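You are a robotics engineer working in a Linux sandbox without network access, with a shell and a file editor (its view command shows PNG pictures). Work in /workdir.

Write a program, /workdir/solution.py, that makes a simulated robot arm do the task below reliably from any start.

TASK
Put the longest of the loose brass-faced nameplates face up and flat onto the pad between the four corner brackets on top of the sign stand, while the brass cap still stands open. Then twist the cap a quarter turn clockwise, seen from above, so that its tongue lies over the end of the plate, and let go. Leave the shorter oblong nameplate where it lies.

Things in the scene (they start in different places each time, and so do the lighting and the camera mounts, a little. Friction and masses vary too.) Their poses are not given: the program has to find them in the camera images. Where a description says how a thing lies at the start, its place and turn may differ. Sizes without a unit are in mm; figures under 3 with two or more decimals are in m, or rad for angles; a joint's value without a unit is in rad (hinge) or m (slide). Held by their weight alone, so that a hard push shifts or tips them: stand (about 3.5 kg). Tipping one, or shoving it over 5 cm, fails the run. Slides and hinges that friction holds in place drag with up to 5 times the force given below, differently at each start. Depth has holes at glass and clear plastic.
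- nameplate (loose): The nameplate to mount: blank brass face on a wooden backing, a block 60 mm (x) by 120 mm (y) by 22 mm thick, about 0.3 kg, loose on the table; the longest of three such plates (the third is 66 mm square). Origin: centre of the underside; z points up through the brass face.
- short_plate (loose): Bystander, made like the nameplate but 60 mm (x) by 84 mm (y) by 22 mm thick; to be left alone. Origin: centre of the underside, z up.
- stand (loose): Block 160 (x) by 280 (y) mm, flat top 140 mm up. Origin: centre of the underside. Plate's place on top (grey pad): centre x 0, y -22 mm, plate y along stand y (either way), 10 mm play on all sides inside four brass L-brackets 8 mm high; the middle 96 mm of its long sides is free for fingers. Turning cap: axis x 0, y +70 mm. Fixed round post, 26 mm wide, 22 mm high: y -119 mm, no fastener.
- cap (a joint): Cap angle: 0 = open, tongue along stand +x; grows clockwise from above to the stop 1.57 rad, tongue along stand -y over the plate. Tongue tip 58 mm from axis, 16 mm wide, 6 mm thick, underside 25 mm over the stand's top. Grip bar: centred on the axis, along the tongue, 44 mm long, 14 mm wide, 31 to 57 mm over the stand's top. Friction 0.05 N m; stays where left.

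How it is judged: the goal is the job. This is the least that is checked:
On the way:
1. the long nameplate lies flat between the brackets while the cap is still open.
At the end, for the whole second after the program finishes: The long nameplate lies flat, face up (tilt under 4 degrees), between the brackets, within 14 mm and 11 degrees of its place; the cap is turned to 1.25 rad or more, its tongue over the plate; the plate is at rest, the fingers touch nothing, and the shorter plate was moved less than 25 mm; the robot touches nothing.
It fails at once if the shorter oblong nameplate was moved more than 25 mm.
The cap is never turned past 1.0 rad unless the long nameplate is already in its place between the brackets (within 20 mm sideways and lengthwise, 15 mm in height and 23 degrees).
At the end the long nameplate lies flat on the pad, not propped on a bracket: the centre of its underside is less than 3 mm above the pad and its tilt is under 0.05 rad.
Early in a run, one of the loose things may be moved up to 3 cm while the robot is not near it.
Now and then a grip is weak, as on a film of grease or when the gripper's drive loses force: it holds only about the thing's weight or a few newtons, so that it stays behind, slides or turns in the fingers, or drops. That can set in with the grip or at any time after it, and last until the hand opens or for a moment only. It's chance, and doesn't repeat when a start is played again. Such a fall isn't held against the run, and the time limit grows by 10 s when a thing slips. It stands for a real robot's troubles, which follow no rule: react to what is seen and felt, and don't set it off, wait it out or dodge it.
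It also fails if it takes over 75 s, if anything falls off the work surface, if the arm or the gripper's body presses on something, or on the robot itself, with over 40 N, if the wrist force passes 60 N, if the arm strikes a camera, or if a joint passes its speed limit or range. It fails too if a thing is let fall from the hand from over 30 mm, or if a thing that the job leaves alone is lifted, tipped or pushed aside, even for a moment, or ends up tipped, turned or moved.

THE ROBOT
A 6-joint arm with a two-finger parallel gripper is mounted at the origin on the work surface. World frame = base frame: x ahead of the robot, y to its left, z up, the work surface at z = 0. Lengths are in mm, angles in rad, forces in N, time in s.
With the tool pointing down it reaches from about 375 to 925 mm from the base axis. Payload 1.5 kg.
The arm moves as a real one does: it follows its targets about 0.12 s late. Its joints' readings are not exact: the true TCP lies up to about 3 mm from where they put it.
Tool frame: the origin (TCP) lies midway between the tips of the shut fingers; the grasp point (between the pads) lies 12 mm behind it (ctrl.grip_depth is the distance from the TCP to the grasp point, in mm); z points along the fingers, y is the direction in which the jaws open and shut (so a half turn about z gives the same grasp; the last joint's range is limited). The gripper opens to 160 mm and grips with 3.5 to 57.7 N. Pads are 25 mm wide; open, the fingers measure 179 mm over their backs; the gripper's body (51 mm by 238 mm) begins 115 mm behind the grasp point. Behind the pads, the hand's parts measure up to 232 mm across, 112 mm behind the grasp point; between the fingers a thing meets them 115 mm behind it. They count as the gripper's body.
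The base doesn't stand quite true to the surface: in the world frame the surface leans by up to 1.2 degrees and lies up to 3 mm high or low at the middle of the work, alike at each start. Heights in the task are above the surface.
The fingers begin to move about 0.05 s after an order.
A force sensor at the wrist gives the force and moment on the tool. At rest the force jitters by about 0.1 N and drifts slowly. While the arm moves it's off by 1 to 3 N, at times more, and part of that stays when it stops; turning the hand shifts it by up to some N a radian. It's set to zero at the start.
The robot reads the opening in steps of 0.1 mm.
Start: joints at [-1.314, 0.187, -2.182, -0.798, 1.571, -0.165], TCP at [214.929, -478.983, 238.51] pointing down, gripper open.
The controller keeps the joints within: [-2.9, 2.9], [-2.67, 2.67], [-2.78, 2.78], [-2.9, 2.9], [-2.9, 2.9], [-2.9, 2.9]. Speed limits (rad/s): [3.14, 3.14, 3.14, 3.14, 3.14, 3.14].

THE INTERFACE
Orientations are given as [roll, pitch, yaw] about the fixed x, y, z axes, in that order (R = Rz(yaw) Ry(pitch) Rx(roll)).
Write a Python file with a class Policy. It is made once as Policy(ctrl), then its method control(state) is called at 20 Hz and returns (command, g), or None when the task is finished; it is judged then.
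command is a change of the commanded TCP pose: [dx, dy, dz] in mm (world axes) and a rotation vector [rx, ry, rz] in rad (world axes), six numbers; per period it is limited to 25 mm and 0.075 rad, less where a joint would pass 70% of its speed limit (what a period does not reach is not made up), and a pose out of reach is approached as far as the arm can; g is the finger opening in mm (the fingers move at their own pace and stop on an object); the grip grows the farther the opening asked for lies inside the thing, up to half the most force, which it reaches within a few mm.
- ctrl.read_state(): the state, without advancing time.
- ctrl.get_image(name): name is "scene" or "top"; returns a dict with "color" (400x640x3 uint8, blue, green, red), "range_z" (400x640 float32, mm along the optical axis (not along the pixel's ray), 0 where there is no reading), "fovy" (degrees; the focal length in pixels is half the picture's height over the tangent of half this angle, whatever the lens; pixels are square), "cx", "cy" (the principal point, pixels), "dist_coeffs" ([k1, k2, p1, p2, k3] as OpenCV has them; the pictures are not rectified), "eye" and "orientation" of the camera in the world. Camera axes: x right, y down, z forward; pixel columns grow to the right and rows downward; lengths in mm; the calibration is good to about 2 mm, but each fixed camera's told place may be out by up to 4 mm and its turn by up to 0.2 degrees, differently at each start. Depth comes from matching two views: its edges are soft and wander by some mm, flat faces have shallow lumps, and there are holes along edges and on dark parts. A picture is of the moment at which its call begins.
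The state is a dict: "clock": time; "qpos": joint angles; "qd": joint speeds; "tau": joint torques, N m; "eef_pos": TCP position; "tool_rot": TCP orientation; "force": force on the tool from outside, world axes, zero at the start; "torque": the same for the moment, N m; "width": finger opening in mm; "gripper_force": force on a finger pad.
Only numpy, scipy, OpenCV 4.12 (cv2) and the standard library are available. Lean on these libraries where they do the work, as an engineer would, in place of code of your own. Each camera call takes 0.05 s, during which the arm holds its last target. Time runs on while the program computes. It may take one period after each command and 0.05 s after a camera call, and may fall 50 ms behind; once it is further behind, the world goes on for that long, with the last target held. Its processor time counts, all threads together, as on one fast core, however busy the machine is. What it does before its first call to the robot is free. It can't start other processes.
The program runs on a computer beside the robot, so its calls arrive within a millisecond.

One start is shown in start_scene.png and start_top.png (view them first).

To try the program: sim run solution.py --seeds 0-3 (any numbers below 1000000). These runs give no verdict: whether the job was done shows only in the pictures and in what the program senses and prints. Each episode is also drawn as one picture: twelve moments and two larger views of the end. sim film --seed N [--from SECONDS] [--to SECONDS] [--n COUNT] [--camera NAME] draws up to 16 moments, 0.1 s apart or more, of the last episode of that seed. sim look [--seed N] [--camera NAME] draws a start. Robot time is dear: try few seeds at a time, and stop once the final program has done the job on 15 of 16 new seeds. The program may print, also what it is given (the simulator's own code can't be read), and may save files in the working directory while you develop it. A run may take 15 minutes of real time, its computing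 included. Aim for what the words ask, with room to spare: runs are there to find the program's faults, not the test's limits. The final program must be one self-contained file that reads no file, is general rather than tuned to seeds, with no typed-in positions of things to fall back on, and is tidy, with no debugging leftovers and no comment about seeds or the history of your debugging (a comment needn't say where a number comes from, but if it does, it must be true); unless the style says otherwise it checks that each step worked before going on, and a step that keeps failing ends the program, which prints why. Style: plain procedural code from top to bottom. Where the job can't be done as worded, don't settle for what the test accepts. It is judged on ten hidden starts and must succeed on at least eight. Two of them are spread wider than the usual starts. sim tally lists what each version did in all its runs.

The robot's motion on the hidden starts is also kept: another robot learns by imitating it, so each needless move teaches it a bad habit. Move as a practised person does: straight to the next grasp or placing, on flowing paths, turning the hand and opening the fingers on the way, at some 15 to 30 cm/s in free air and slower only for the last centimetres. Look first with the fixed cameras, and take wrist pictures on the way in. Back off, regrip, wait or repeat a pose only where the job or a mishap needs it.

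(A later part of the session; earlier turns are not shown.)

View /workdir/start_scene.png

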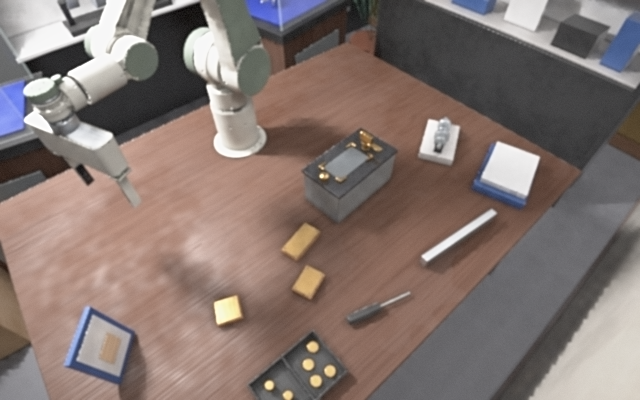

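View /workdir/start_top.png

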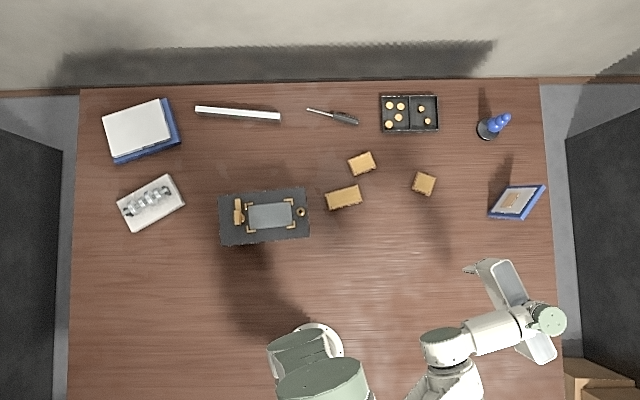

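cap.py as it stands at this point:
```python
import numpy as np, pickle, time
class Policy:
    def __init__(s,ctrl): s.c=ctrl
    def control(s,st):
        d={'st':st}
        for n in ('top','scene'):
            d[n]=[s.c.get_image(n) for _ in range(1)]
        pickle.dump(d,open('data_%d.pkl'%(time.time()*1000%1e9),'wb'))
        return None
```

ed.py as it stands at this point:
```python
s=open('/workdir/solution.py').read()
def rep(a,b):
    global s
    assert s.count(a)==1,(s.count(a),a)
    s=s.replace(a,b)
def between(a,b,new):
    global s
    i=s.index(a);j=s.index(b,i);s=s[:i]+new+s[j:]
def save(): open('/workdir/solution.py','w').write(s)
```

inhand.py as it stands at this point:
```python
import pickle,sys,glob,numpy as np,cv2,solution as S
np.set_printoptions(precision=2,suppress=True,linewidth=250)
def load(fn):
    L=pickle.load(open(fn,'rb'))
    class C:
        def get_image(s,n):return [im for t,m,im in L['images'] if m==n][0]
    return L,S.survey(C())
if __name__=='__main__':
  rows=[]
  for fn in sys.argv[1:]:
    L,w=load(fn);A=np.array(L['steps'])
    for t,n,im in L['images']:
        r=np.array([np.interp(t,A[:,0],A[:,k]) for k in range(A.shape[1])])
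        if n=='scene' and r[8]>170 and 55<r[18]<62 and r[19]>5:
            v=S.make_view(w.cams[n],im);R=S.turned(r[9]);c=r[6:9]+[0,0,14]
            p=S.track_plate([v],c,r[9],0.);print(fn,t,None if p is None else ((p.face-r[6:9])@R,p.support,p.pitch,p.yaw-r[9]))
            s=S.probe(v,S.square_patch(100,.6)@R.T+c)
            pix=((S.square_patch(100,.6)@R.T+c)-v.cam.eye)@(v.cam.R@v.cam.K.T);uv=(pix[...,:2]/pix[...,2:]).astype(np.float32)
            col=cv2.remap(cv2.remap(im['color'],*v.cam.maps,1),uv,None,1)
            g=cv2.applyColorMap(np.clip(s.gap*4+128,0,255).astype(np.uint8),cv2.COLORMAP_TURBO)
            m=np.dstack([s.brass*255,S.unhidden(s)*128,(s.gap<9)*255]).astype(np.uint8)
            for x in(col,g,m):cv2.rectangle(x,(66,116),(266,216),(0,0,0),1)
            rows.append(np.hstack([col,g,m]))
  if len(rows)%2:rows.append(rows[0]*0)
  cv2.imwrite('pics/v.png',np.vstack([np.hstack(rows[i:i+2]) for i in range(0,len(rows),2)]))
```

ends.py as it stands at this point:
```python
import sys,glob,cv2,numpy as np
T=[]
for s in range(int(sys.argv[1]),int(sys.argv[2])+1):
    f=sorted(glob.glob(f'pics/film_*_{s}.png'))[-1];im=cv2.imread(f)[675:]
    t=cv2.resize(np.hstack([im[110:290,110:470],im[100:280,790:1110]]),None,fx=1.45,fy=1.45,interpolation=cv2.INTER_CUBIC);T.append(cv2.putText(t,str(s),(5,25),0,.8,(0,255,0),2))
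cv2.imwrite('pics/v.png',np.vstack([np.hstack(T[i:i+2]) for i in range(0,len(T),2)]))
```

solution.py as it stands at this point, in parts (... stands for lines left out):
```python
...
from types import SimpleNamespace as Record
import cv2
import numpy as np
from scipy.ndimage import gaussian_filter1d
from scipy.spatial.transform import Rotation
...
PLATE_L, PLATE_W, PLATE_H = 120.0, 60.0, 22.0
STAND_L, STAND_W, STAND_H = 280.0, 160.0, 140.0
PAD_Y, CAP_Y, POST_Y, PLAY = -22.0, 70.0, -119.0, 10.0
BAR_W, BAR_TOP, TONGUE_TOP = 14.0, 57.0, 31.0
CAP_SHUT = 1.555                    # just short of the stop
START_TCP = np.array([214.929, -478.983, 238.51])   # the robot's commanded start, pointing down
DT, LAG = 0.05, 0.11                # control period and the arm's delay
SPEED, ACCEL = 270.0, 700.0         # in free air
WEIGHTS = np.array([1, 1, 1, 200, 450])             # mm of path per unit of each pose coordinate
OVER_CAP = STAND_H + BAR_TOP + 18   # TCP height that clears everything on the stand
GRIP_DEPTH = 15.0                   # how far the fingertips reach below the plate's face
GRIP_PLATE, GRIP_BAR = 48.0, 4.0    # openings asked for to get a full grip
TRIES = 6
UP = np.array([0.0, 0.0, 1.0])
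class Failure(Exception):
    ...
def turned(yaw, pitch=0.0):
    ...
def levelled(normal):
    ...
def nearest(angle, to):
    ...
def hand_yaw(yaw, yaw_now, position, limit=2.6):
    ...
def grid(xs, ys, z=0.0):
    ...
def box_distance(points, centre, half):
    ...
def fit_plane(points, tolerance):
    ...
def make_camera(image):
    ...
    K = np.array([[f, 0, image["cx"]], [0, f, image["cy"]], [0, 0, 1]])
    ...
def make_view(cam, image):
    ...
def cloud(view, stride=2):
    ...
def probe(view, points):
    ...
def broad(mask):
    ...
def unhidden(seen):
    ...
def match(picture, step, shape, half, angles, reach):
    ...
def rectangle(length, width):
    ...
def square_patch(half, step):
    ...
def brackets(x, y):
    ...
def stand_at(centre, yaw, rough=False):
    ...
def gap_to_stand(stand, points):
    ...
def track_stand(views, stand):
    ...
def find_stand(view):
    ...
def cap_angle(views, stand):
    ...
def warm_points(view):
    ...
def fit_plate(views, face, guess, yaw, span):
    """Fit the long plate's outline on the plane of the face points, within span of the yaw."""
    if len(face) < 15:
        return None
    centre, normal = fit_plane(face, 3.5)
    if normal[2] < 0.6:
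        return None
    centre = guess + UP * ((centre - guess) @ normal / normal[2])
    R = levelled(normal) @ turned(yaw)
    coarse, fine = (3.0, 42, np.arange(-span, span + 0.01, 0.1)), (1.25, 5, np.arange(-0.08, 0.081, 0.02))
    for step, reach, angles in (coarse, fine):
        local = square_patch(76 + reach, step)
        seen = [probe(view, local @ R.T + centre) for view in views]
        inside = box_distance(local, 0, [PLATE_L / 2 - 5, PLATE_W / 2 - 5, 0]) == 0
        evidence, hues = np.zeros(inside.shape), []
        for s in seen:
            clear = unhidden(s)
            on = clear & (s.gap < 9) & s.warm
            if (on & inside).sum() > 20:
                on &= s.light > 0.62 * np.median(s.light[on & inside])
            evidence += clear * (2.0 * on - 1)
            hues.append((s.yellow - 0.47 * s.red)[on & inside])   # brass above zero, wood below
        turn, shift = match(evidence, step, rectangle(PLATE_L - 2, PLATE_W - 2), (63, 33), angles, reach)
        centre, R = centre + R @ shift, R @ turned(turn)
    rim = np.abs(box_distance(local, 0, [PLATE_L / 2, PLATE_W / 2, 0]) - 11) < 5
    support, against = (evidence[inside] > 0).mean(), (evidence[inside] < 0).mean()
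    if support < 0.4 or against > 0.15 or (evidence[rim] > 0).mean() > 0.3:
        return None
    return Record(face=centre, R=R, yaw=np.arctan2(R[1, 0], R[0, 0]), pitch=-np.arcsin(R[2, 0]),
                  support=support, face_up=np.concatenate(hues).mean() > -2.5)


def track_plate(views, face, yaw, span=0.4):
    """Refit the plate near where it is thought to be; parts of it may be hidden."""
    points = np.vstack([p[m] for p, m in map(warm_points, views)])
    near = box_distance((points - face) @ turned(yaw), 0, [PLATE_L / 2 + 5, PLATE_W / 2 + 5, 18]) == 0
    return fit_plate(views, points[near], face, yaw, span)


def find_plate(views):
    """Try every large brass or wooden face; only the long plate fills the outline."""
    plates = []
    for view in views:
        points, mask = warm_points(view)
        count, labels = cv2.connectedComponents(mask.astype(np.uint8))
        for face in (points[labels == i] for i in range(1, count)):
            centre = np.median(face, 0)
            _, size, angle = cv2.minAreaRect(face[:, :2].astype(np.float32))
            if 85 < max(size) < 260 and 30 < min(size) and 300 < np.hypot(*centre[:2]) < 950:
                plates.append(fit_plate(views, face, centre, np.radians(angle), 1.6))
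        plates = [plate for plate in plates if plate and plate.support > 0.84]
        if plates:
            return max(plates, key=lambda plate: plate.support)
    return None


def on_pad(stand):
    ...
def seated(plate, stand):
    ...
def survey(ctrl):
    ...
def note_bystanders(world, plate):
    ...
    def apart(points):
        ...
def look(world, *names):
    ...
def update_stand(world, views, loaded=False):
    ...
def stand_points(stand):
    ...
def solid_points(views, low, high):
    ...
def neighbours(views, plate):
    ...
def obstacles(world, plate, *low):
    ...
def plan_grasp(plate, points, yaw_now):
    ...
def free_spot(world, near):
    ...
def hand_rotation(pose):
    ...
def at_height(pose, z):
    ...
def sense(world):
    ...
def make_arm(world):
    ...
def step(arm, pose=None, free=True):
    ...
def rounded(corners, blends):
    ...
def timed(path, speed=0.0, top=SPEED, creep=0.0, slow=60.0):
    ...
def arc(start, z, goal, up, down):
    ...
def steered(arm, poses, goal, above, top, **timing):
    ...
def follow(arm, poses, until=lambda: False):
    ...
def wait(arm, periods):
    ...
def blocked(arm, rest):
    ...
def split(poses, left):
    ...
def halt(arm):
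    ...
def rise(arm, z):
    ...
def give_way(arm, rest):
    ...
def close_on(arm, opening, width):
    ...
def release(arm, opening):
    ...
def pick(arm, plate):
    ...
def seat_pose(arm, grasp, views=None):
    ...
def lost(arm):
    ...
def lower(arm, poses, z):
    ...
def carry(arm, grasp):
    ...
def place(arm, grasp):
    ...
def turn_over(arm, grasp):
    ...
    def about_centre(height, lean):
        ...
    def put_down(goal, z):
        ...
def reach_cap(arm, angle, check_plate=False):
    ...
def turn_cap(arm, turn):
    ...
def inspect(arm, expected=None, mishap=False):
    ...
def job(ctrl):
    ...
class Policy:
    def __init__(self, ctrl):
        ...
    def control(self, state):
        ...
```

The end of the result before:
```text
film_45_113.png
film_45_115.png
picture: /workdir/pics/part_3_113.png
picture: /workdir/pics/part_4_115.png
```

```bash
cd /workdir; sim run cap.py --seeds 113 | head -1; mv data_*.pkl data/s113.pkl; cat > fp.py <<'E'
import pickle,glob,numpy as np,solution as S,inhand
np.set_printoptions(precision=2,suppress=True)
class C:
    def __init__(s,d):s.d=d
    def get_image(s,n):return s.d[n][0]
o=S.fit_plate
def f(v,face,g,*a):
    r=o(v,face,g,*a)
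    if r: print('    cand',r.face,'%.2f'%r.support,r.face_up,getattr(r,'tint',''))
    return r
S.fit_plate=f
for fn in sorted(glob.glob('data/s*.pkl'))+sorted(glob.glob('logs/*')):
    w=S.survey(C(pickle.load(open(fn,'rb')))) if 'data' in fn else inhand.load(fn)[1];print(fn);p=S.find_plate(w.views)
    if p is None: print('NONE')
E
python3 fp.py
```

View /workdir/pics/part_4_115.png

```text
seed 113: ran (1.4 s)
data/s0.pkl
    cand [509.23 517.59  30.75] 0.71 True 
    cand [ 443.29 -221.28   20.91] 0.96 True 
data/s1.pkl
    cand [ 652.61 -131.73   21.7 ] 0.93 True 
    cand [535.53 603.12  33.86] 0.54 True 
    cand [478.94 577.03  30.76] 0.68 True 
data/s10.pkl
    cand [ 543.41 -427.39   22.4 ] 0.94 True 
    cand [471.81 574.74  29.87] 0.65 True 
data/s11.pkl
    cand [ 527.12 -199.08   22.04] 0.96 True 
data/s113.pkl
    cand [758.9  556.63  52.17] 0.99 True 
    cand [ 444.89 -463.75   22.5 ] 0.97 True 
data/s12.pkl
    cand [438.44 -99.63  21.59] 0.95 True 
data/s13.pkl
    cand [ 556.98 -139.27   21.65] 0.97 True 
data/s14.pkl
    cand [ 588.83 -134.81   21.83] 0.99 True 
data/s15.pkl
    cand [ 423.83 -142.19   22.33] 0.94 True 
data/s16.pkl
    cand [ 522.69 -358.61   21.33] 0.97 True 
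    cand [476.25 578.04  30.2 ] 0.57 True 
data/s17.pkl
    cand [ 575.33 -143.57   21.07] 0.99 True 
data/s18.pkl
    cand [426.2  -96.99  21.39] 0.96 True 
data/s19.pkl
    cand [ 544.49 -322.69   21.18] 0.99 True 
    cand [480.26 577.04  30.76] 0.57 True 
logs/37318_4730.pkl
    cand [ 405.73 -470.94   21.76] 0.99 True 
logs/37596_3903.pkl
    cand [509.13 517.06  30.72] 0.73 True 
    cand [ 442.94 -222.12   20.89] 0.96 True 
logs/37662_5186.pkl
    cand [441.33 -66.3   21.48] 0.99 True 
logs/38065_4966.pkl
    cand [575.18 -96.47  21.49] 0.99 True 
logs/38403_4021.pkl
    cand [564.8  -39.17  20.67] 0.99 True 
    cand [479.88 575.48  30.28] 0.71 True 
logs/38483_2648.pkl
    cand [478.97 576.12  29.98] 0.65 True 
    cand [ 475.63 -164.55   20.95] 0.98 True 
logs/38565_2113.pkl
    cand [ 699.01 -108.47   21.2 ] 0.94 True 
    cand [566.56 543.19  31.09] 0.59 True 
    cand [551.36 571.93  31.91] 0.52 True 
logs/39089_4871.pkl
    cand [ 652.74 -131.44   21.7 ] 0.92 True 
    cand [535.38 604.27  33.72] 0.53 True 
    cand [478.37 576.88  30.72] 0.68 True 
logs/39801_3371.pkl
    cand [ 516.06 -276.71   21.38] 0.98 True 
logs/39891_3806.pkl
    cand [ 469.86 -402.71   21.12] 0.98 True 
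logs/40676_2236.pkl
    cand [ 522.98 -481.27   21.36] 1.00 True 
logs/40689_2892.pkl
    cand [ 548.6  -298.56   21.1 ] 0.97 True 
logs/40726_2149.pkl
    cand [ 628.16 -272.75   21.96] 0.99 True 
logs/41289_5298.pkl
    cand [ 540.44 -194.18   20.98] 0.99 True
```

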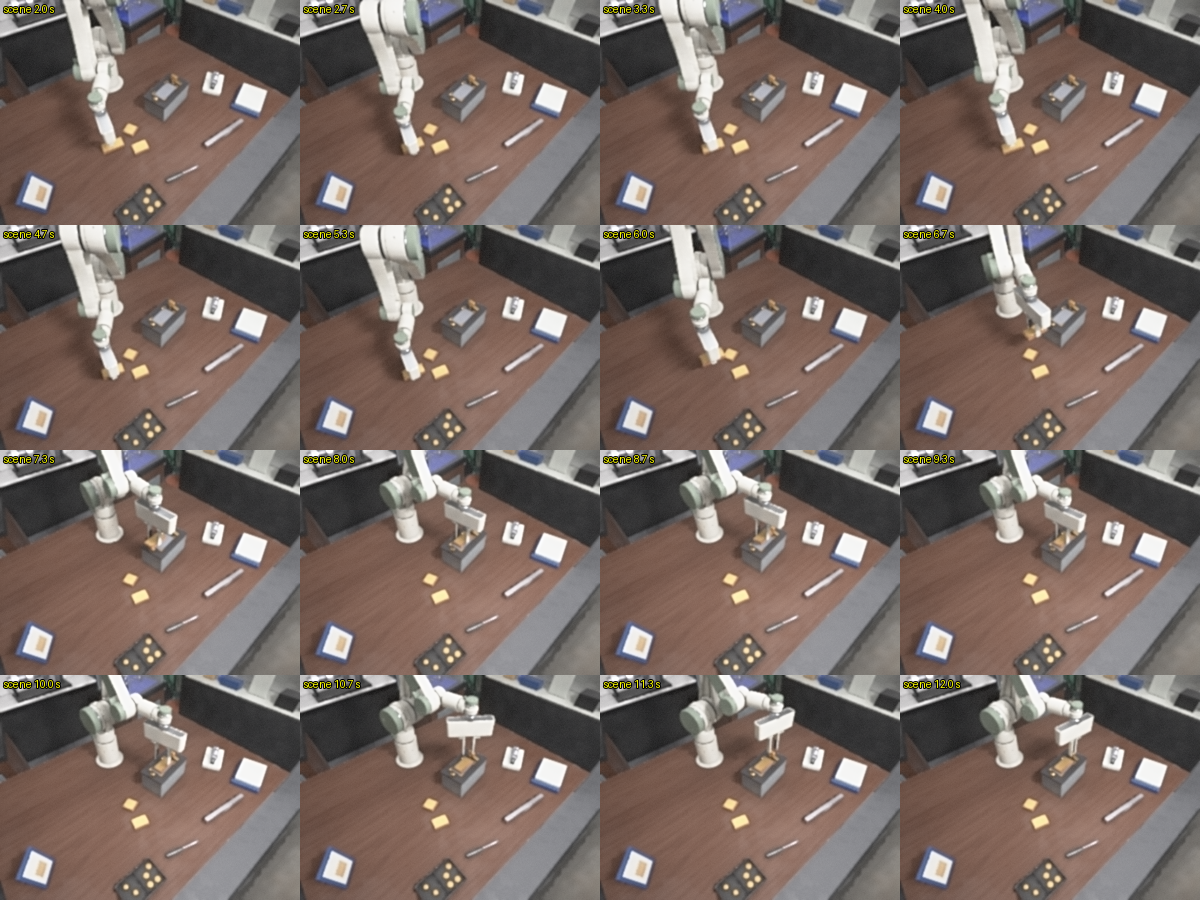

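```bash
cd /workdir; python3 - <<'E'
from ed import *
between("        evidence, hues = np.zeros","        turn, shift = match(evidence, step",'''        evidence, faces = np.zeros(inside.shape), []
        for s in seen:
            clear = unhidden(s)
            on = clear & (s.gap < 9) & s.warm
            if (on & inside).sum() > 20:
                on &= s.light > 0.62 * np.median(s.light[on & inside])
                faces.append(np.c_[s.red, s.yellow].reshape(len(on), 2, -1).transpose(0, 2, 1)[on & inside])
            evidence += clear * (2.0 * on - 1)
''')
rep("np.c_[s.red, s.yellow].reshape(len(on), 2, -1).transpose(0, 2, 1)[on & inside]","np.dstack([s.red, s.yellow])[on & inside]")
between("    if support < 0.4 or","def track_plate",'''    if support < 0.4 or against > 0.15 or not faces or max((np.abs(s.gap[rim]) < 6).mean() for s in seen) > 0.4:
        return None
    red, yellow = np.vstack(faces).mean(0)   # brass is yellower than the wooden back
    return Record(face=centre, R=R, yaw=np.arctan2(R[1, 0], R[0, 0]), pitch=-np.arcsin(R[2, 0]), support=support,
                  tint=max(np.median(face[:, 0]) for face in faces), face_up=yellow - 0.47 * red > -2.5)


''')
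rep("plate.support > 0.84]","plate.support > 0.84 and plate.tint > 30]")
rep("only the long plate fills the outline.","only the long plate fills the outline and is not plain white.")
rep("for face in faces), face_up","for colours in faces), face_up");rep("np.median(face[:, 0])","np.median(colours[:, 0])")
save()
E
python3 fp.py | grep -v -e logs -e data; python3 inhand.py logs/* 2>/dev/null | cut -c1-70
cat > reg.py <<'E'
import glob,inhand,numpy as np,solution as S
for fn in sorted(glob.glob('logs/*')):
    L,w=inhand.load(fn);vs=[S.make_view(w.cams[n],im) for t,n,im in L['images'][-2:]]
    if fn[5:10]=='39089':continue
    o=S.on_pad(w.stand);r=[S.track_plate(v,o.face,o.yaw) for v in (vs,vs[1:])];print(fn,[p and (round(float(p.support),2),bool(p.face_up)) for p in r])
E
python3 reg.py
```

```text
    cand [509.23 517.59  30.75] 0.71 True 1.71875
    cand [ 443.29 -221.28   20.91] 0.96 True 94.09375
    cand [ 652.61 -131.73   21.7 ] 0.93 True 97.25
    cand [535.53 603.12  33.86] 0.54 True 3.8066406
    cand [478.94 577.03  30.76] 0.68 True 1.90625
    cand [ 543.41 -427.39   22.4 ] 0.94 True 84.535645
    cand [471.81 574.74  29.87] 0.65 True 16.039062
    cand [ 527.12 -199.08   22.04] 0.96 True 98.194824
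    cand [ 444.89 -463.75   22.5 ] 0.97 True 93.97412
    cand [438.44 -99.63  21.59] 0.95 True 90.46875
    cand [ 556.98 -139.27   21.65] 0.97 True 97.157715
    cand [ 588.83 -134.81   21.83] 0.99 True 94.725586
    cand [ 423.83 -142.19   22.33] 0.94 True 95.64697
    cand [ 522.69 -358.61   21.33] 0.97 True 94.03125
    cand [476.25 578.04  30.2 ] 0.57 True 6.0
    cand [ 575.33 -143.57   21.07] 0.99 True 93.28125
    cand [426.2  -96.99  21.39] 0.96 True 94.11328
    cand [ 544.49 -322.69   21.18] 0.99 True 91.96875
    cand [480.26 577.04  30.76] 0.57 True 18.58789
    cand [ 405.73 -470.94   21.76] 0.99 True 95.620605
    cand [509.13 517.06  30.72] 0.73 True 1.71875
    cand [ 442.94 -222.12   20.89] 0.96 True 94.08008
    cand [441.33 -66.3   21.48] 0.99 True 100.2793
    cand [575.18 -96.47  21.49] 0.99 True 99.166016
    cand [564.8  -39.17  20.67] 0.99 True 92.75098
    cand [479.88 575.48  30.28] 0.71 True 10.0
    cand [478.97 576.12  29.98] 0.65 True 4.0
    cand [ 475.63 -164.55   20.95] 0.98 True 88.07031
    cand [ 699.01 -108.47   21.2 ] 0.94 True 87.48828
    cand [566.56 543.19  31.09] 0.59 True 4.711426
    cand [551.36 571.93  31.91] 0.52 True 6.5273438
    cand [ 652.74 -131.44   21.7 ] 0.92 True 97.28125
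    cand [535.38 604.27  33.72] 0.53 True 3.8066406
    cand [478.37 576.88  30.72] 0.68 True 1.90625
    cand [ 516.06 -276.71   21.38] 0.98 True 96.30908
    cand [ 469.86 -402.71   21.12] 0.98 True 91.97217
    cand [ 522.98 -481.27   21.36] 1.00 True 95.543945
    cand [ 548.6  -298.56   21.1 ] 0.97 True 88.47754
    cand [ 628.16 -272.75   21.96] 0.99 True 89.56152
    cand [ 540.44 -194.18   20.98] 0.99 True 88.92578
logs/37318_4730.pkl 5.7083 (array([ 3.68,  1.3 , 12.69]), np.float64(0
logs/37318_4730.pkl [(0.99, True), (0.98, True)]
logs/37596_3903.pkl [(0.93, True), (0.97, True)]
logs/37662_5186.pkl [(0.97, True), (0.98, True)]
logs/38065_4966.pkl [(0.97, True), (0.99, True)]
logs/38403_4021.pkl [(0.98, True), (0.98, True)]
logs/38483_2648.pkl [(0.97, True), (0.97, True)]
logs/38565_2113.pkl [(0.96, True), (0.97, True)]
logs/39801_3371.pkl [(0.95, True), (0.97, True)]
logs/39891_3806.pkl [(0.92, True), (0.98, True)]
logs/40676_2236.pkl [(0.97, True), (0.95, True)]
logs/40689_2892.pkl [(0.96, True), (0.99, True)]
logs/40726_2149.pkl [(0.98, True), (1.0, True)]
logs/41289_5298.pkl [(0.96, True), (0.98, True)]
```

```bash
cd /workdir; sed -i 's/s.brass/s.warm/' inhand.py; python3 inhand.py logs/* 2>/dev/null | sed 's/np.float64//g' | cut -c1-75
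python3 - <<'E'
import inhand,solution as S
for fn in('logs/38065_4966.pkl','logs/39801_3371.pkl'):
    L,w=inhand.load(fn);S.note_bystanders(w,S.find_plate(w.views))
    I=[i for i in L['images'] if 5.7<i[0]<6.1]
    p=S.find_plate([S.make_view(w.cams[n],im) for t,n,im in I]);print(len(I),p.face,p.face_up,p.tint,p.support)
E
sim run solution.py --seeds 113 | grep -v drawn; sim run solution.py --seeds 200-203 | grep -v drawn
```

```text
logs/37318_4730.pkl 5.7083 (array([ 3.68,  1.3 , 12.69]), (0.64784872567826
logs/37318_4730.pkl 7.1083 (array([ 5.12,  1.25, 12.16]), (0.67881611400383
logs/37596_3903.pkl 5.1417 (array([ 1.77,  0.75, 16.91]), (0.82515757741847
logs/37662_5186.pkl 5.1167 (array([ 1.87,  1.41, 14.18]), (0.62811729240887
logs/38065_4966.pkl 31.1667 (array([ 2.14, -1.24, 15.36]), (0.6648396821046
logs/38403_4021.pkl 10.875 (array([17.38,  2.57,  6.1 ]), (0.95478213209098
logs/38483_2648.pkl 4.8833 (array([-0.82,  2.57, 13.52]), (0.55823513291312
logs/38565_2113.pkl 5.5083 (array([-2.37,  5.37, 14.05]), (0.58673609208002
logs/39089_4871.pkl 5.6667 (array([-2.24,  4.85, 12.72]), (0.58646204439572
logs/39801_3371.pkl 30.2167 (array([ 2.26,  4.97, 14.64]), (0.6511372978898
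logs/39891_3806.pkl 5.0167 (array([ 0.33,  1.91, 13.37]), (0.64730063030967
logs/40676_2236.pkl 6.0083 (array([ 5.38,  3.41, 14.54]), (0.68320087695258
logs/40689_2892.pkl 15.9083 (array([ 4.75,  6.01, 14.15]), (0.7169087421211
logs/40726_2149.pkl 5.3583 (array([3.51, 2.8 , 6.43]), (0.6996437380104138)
logs/41289_5298.pkl 4.8667 (array([-0.6 ,  1.95, 14.46]), (0.56289394354617
2 [ 619.76 -140.08   21.03] False 73.01367 0.9953411893669498
2 [467.74 -36.1   21.28] False 77.0 0.9720471362016991
seed 113: ran (12.52 s, 0.12 s of it while the program computed)
  peaks (forces smoothed over 0.04 s; joint_speed as a share of its limit): {'wrist_N': 18.4, 'joint_speed': 0.44}
  printed:
    Done: plate seen 0.8, 2.0 mm from the pad's centre, cap seen at 1.54 rad
1 run
seed 200: ran (12.95 s, 0.15 s of it while the program computed)
  peaks (forces smoothed over 0.04 s; joint_speed as a share of its limit): {'wrist_N': 11.98, 'joint_speed': 0.43}
  printed:
    Done: plate seen -0.9, 0.0 mm from the pad's centre, cap seen at 1.54 rad
seed 201: ran (12.42 s, 0.12 s of it while the program computed)
  peaks (forces smoothed over 0.04 s; joint_speed as a share of its limit): {'wrist_N': 16.01, 'joint_speed': 0.42}
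  printed:
    Done: plate seen 1.5, 3.6 mm from the pad's centre, cap seen at 1.54 rad
seed 202: ran (12.59 s, 0.14 s of it while the program computed)
  peaks (forces smoothed over 0.04 s; joint_speed as a share of its limit): {'wrist_N': 12.08, 'joint_speed': 0.43}
  printed:
    Done: plate seen -0.0, -2.4 mm from the pad's centre, cap seen at 1.58 rad
seed 203: ran (13.32 s, 0.12 s of it while the program computed)
  peaks (forces smoothed over 0.04 s; joint_speed as a share of its limit): {'wrist_N': 16.6, 'joint_speed': 0.43}
  printed:
    Done: plate seen 0.7, 1.9 mm from the pad's centre, cap seen at 1.54 rad
4 run
```

```bash
cd /workdir; for r in 204-207 208-211 212-215; do sim run solution.py --seeds $r | grep -v drawn; done; python3 ends.py 200 207; cp pics/v.png pics/v1.png; python3 ends.py 208 215
```

View /workdir/pics/v1.png

View /workdir/pics/v.png

```text
seed 204: ran (12.13 s, 0.13 s of it while the program computed)
  peaks (forces smoothed over 0.04 s; joint_speed as a share of its limit): {'wrist_N': 13.5, 'joint_speed': 0.42}
  printed:
    Done: plate seen 1.1, 0.3 mm from the pad's centre, cap seen at 1.56 rad
seed 205: ran (12.42 s, 0.12 s of it while the program computed)
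  peaks (forces smoothed over 0.04 s; joint_speed as a share of its limit): {'wrist_N': 11.7, 'joint_speed': 0.43}
  printed:
    Done: plate seen 1.1, 2.4 mm from the pad's centre, cap seen at 1.50 rad
seed 206: ran (12.12 s, 0.12 s of it while the program computed)
  peaks (forces smoothed over 0.04 s; joint_speed as a share of its limit): {'wrist_N': 7.17, 'joint_speed': 0.44}
  printed:
    Done: plate seen 1.5, 3.0 mm from the pad's centre, cap seen at 1.54 rad
seed 207: ran (11.92 s, 0.12 s of it while the program computed)
  peaks (forces smoothed over 0.04 s; joint_speed as a share of its limit): {'wrist_N': 16.11, 'joint_speed': 0.44}
  printed:
    Done: plate seen 1.1, 1.9 mm from the pad's centre, cap seen at 1.54 rad
4 run
seed 208: ran (12.52 s, 0.12 s of it while the program computed)
  peaks (forces smoothed over 0.04 s; joint_speed as a share of its limit): {'wrist_N': 15.36, 'joint_speed': 0.43}
  printed:
    Done: plate seen 1.8, 1.7 mm from the pad's centre, cap seen at 1.56 rad
seed 209: ran (12.52 s, 0.12 s of it while the program computed)
  peaks (forces smoothed over 0.04 s; joint_speed as a share of its limit): {'wrist_N': 12.46, 'joint_speed': 0.43}
  printed:
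    Done: plate seen 0.6, 2.6 mm from the pad's centre, cap seen at 1.50 rad
seed 210: ran (12.4 s, 0.1 s of it while the program computed)
  peaks (forces smoothed over 0.04 s; joint_speed as a share of its limit): {'wrist_N': 13.28, 'joint_speed': 0.43}
  printed:
    Done: plate seen 1.8, -0.6 mm from the pad's centre, cap seen at 1.56 rad
seed 211: ran (14.3 s, 0.1 s of it while the program computed)
  peaks (forces smoothed over 0.04 s; joint_speed as a share of its limit): {'wrist_N': 11.71, 'joint_speed': 0.43}
  printed:
    Done: plate seen 2.1, 3.1 mm from the pad's centre, cap seen at 1.64 rad
4 run
seed 212: ran (12.56 s, 0.16 s of it while the program computed)
  peaks (forces smoothed over 0.04 s; joint_speed as a share of its limit): {'wrist_N': 11.65, 'joint_speed': 0.44}
  printed:
    Done: plate seen 3.0, -0.9 mm from the pad's centre, cap seen at 1.46 rad
seed 213: ran (12.84 s, 0.09 s of it while the program computed)
  peaks (forces smoothed over 0.04 s; joint_speed as a share of its limit): {'wrist_N': 9.32, 'joint_speed': 0.43}
  printed:
    Done: plate seen -0.2, 2.4 mm from the pad's centre, cap seen at 1.46 rad
seed 214: ran (12.45 s, 0.1 s of it while the program computed)
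  peaks (forces smoothed over 0.04 s; joint_speed as a share of its limit): {'wrist_N': 11.52, 'joint_speed': 0.42}
  printed:
    Done: plate seen 1.4, -1.2 mm from the pad's centre, cap seen at 1.52 rad
seed 215: ran (12.75 s, 0.1 s of it while the program computed)
  peaks (forces smoothed over 0.04 s; joint_speed as a share of its limit): {'wrist_N': 13.12, 'joint_speed': 0.43}
  printed:
    Done: plate seen 0.7, -0.4 mm from the pad's centre, cap seen at 1.52 rad
4 run
```

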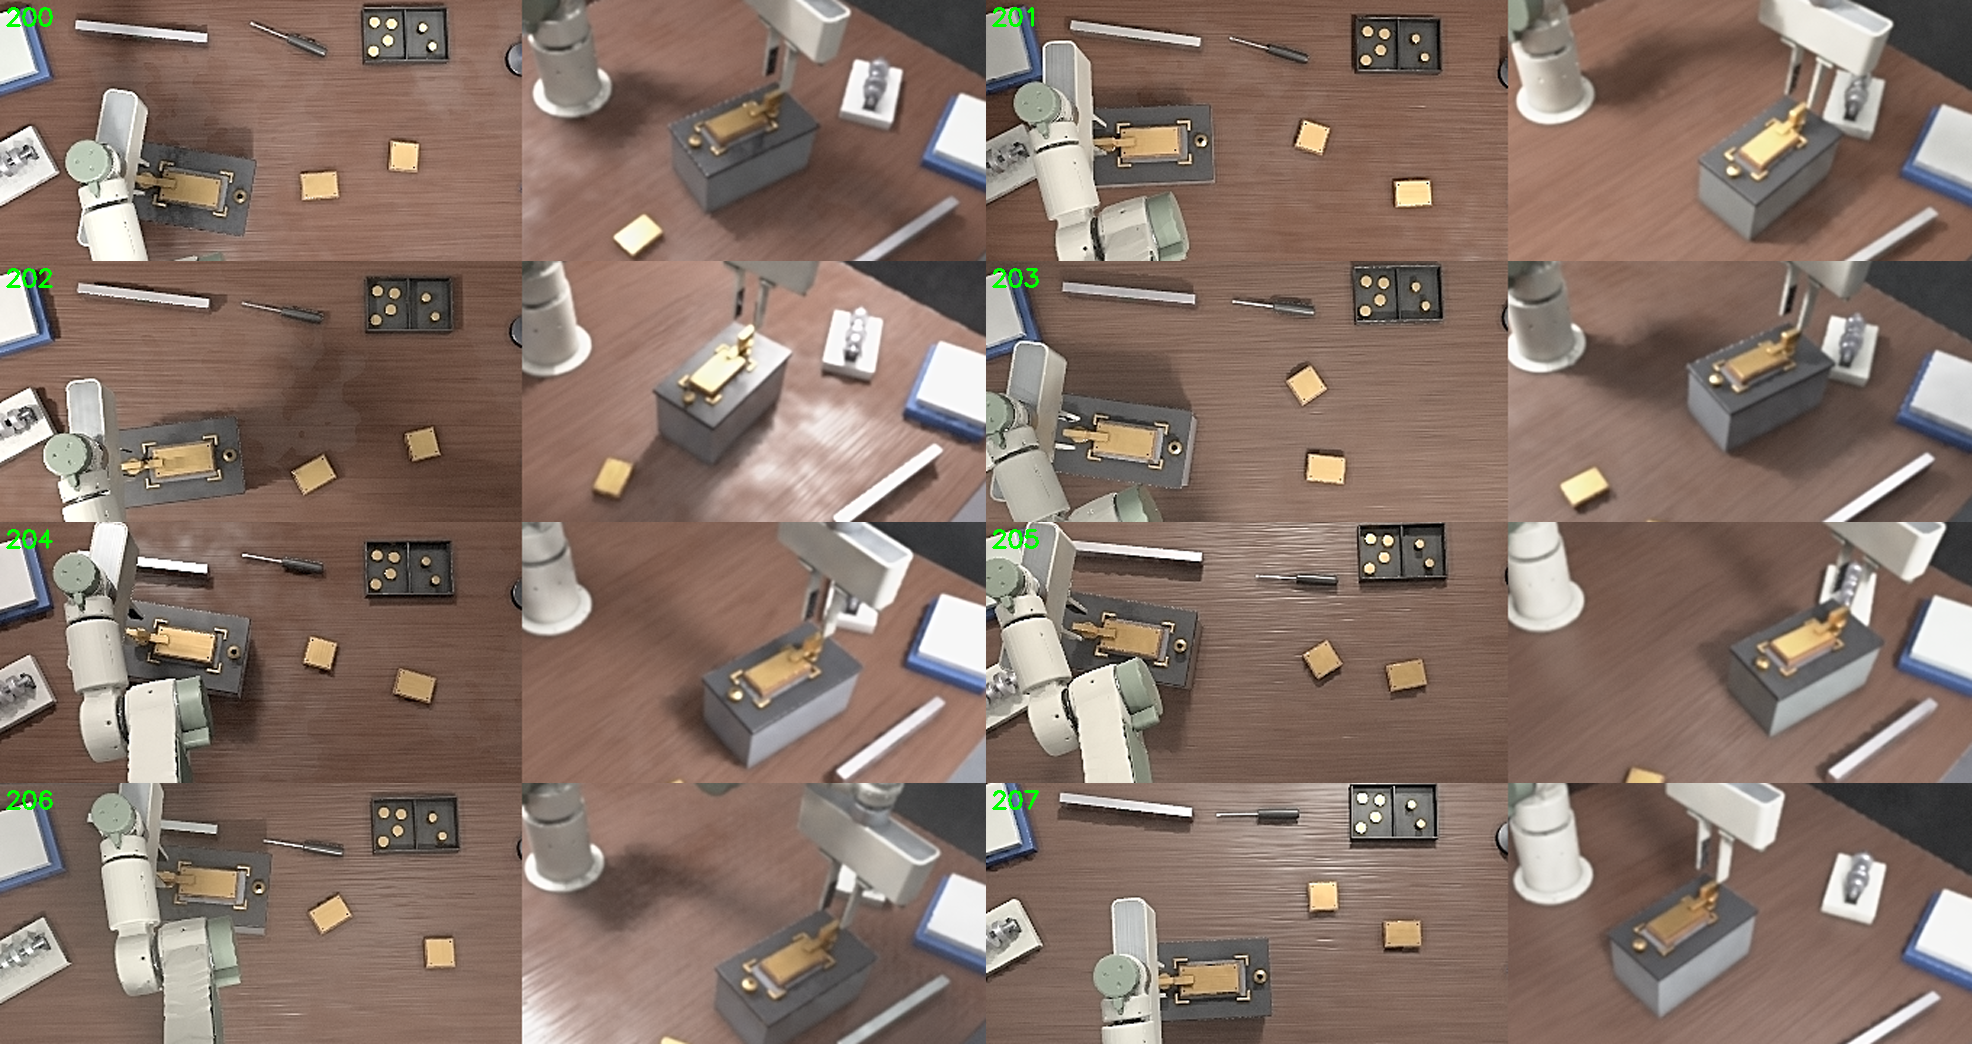

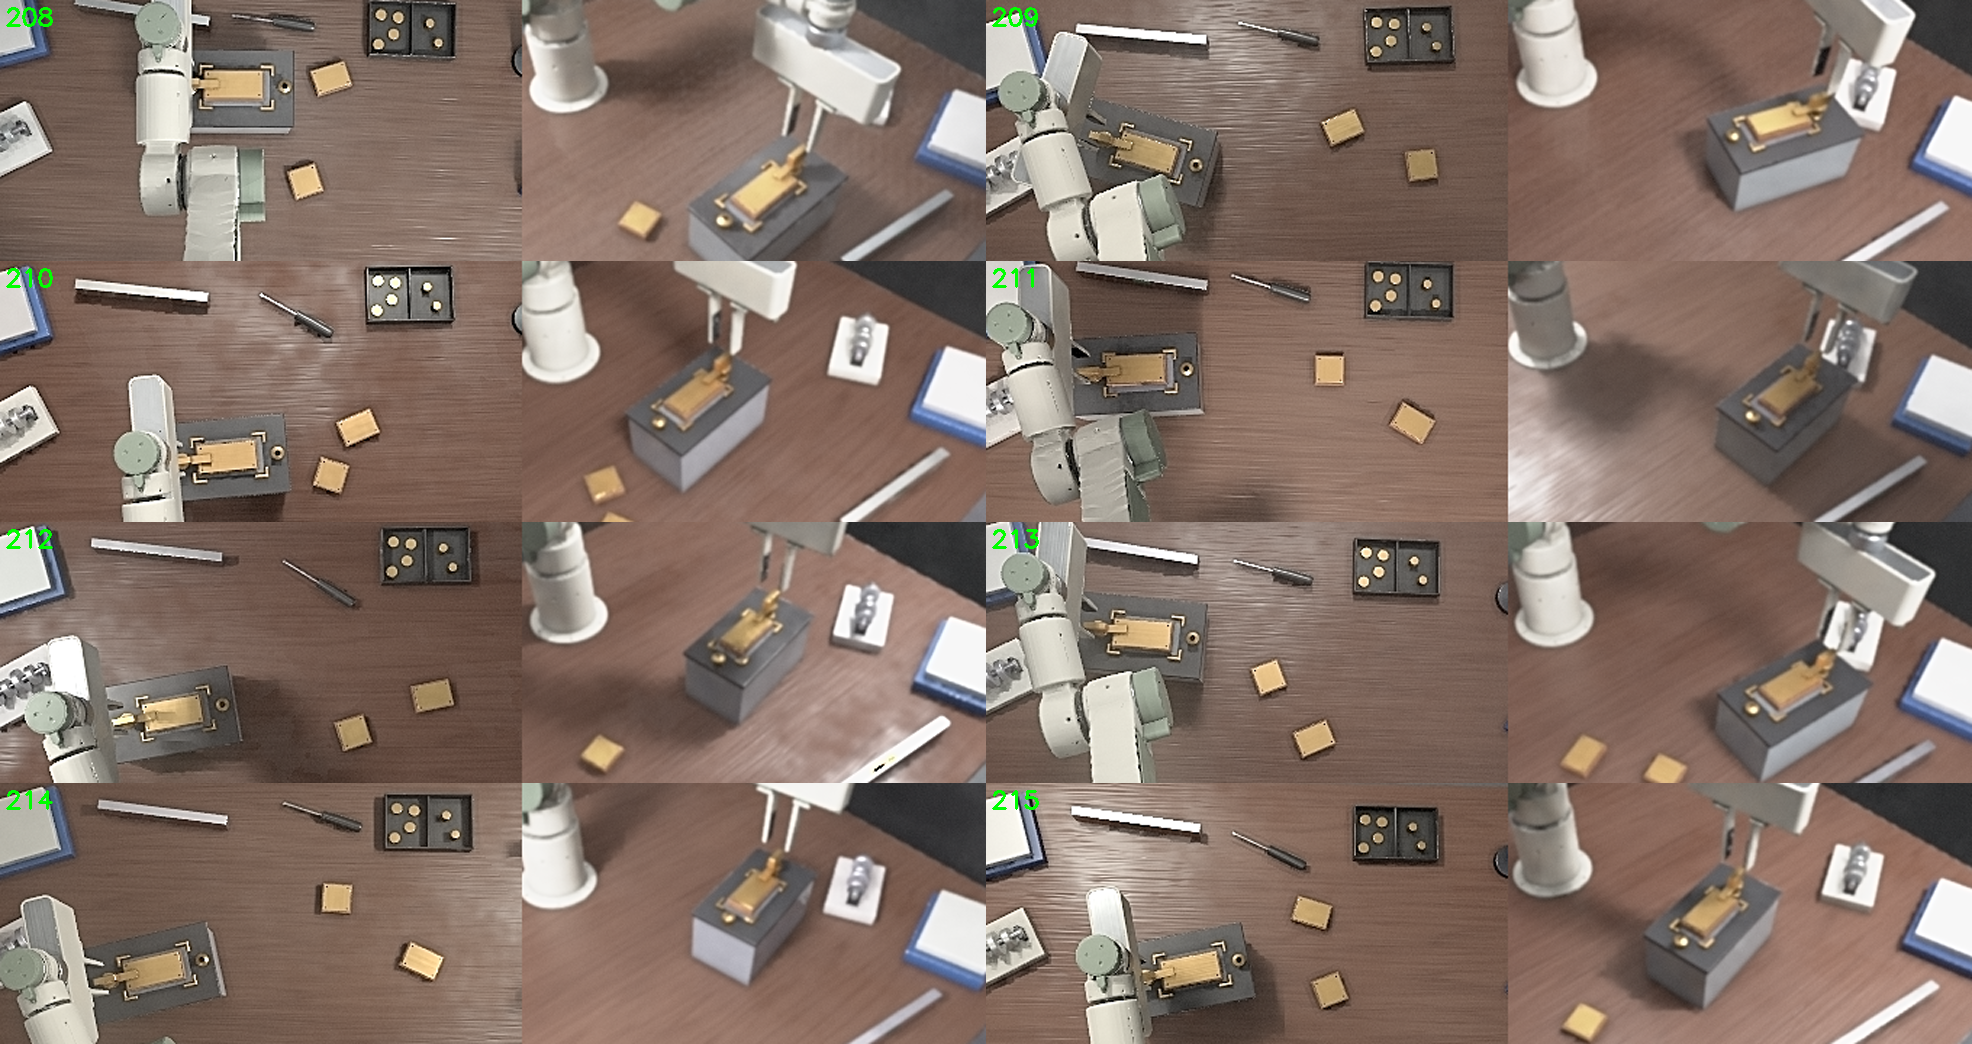

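```bash
cd /workdir; f=$(sim film --seed 211 --from 2 --to 11 --n 16 | awk '{print $2}'); cp $f pics/v.png; sim tally | tail -8; grep -n -i -e seed -e debug -e "open(" solution.py; wc -l solution.py
```

View /workdir/pics/v.png

```text
version 5, dev.py: 4 runs, on seeds 4-7; peak wrist force 13 N, highest fall 0 mm, largest shift of a thing to be left alone 0 mm
version 6, dev.py: 1 runs, on seeds 8; peak wrist force 16 N, highest fall 6 mm, largest shift of a thing to be left alone 0 mm
version 7, dev.py: 1 runs, on seeds 9; peak wrist force 13 N, highest fall 109 mm, largest shift of a thing to be left alone 0 mm
version 8, dev.py: 2 runs, on seeds 20-21; peak wrist force 10 N, highest fall 17 mm, largest shift of a thing to be left alone 0 mm
version 9, dev.py: 2 runs, on seeds 22-23; peak wrist force 50 N, highest fall 57 mm, largest shift of a thing to be left alone 368 mm
version 10, dev.py: 2 runs, on seeds 22-23; peak wrist force 18 N, highest fall 61 mm, largest shift of a thing to be left alone 17 mm
version 11, solution.py: 16 runs, on seeds 100-115; peak wrist force 20 N, highest fall 0 mm, largest shift of a thing to be left alone 0 mm
version 12, solution.py as it stands: 17 runs, on seeds 113,200-215; peak wrist force 18 N, highest fall 0 mm, largest shift of a thing to be left alone 0 mm
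885 solution.py
```

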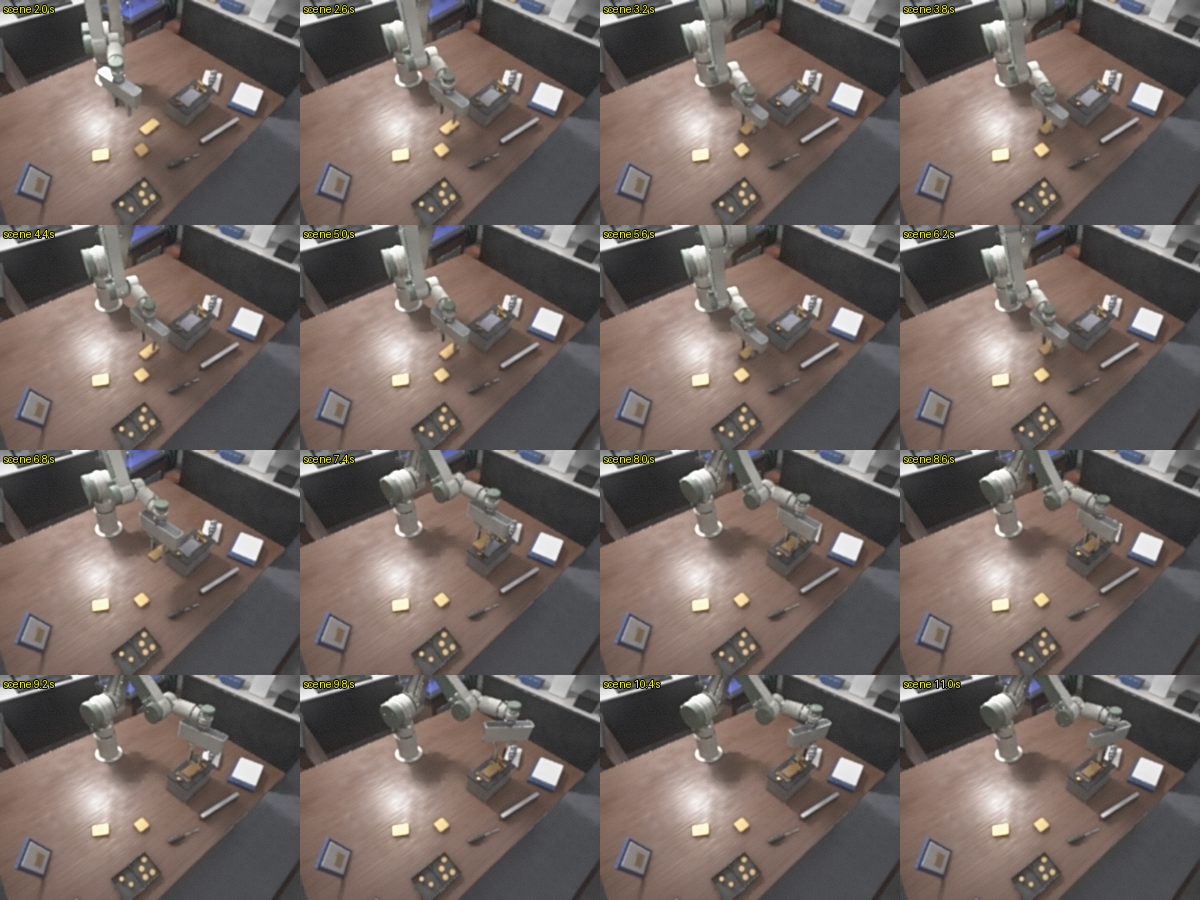

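```bash
cd /workdir; python3 - <<'E'
import inhand,numpy as np,cv2,solution as S
for fn in('logs/38065_4966.pkl','logs/39801_3371.pkl'):
    L,w=inhand.load(fn)
    for t,n,im in L['images']:
        if n=='scene' and (t<.1 or 2.5<t<6.2 or t>36):
            P,m=S.warm_points(S.make_view(w.cams[n],im));c,l=cv2.connectedComponents((m&(P[...,2]<30)).astype(np.uint8))
            print(fn[5:10],'%.1f'%t,[(P[l==i].mean(0)[:2].round().tolist(),int((l==i).sum())) for i in range(1,c) if (l==i).sum()>40 and abs(P[l==i].mean(0)[1]+200)<350 and P[l==i].mean(0)[0]<780])
E
```

```text
38065 0.1 [([431.0, -186.0], 104), ([576.0, -96.0], 163), ([548.0, -345.0], 120)]
38065 3.3 [([432.0, -184.0], 108), ([580.0, -108.0], 133), ([548.0, -344.0], 120)]
38065 5.8 [([430.0, -185.0], 108), ([620.0, -140.0], 193), ([548.0, -345.0], 122)]
38065 37.0 [([432.0, -186.0], 104), ([547.0, -344.0], 126)]
38065 37.1 [([431.0, -184.0], 107), ([548.0, -344.0], 122)]
39801 0.1 [([458.0, -143.0], 109), ([518.0, -279.0], 194), ([619.0, -204.0], 119)]
39801 2.8 [([456.0, -135.0], 86), ([525.0, -303.0], 111), ([619.0, -204.0], 117)]
39801 6.0 [([471.0, -35.0], 149), ([460.0, -156.0], 104), ([617.0, -204.0], 122)]
39801 36.0 [([460.0, -157.0], 108), ([617.0, -204.0], 120)]
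39801 36.1 [([460.0, -158.0], 108), ([619.0, -202.0], 123)]
```

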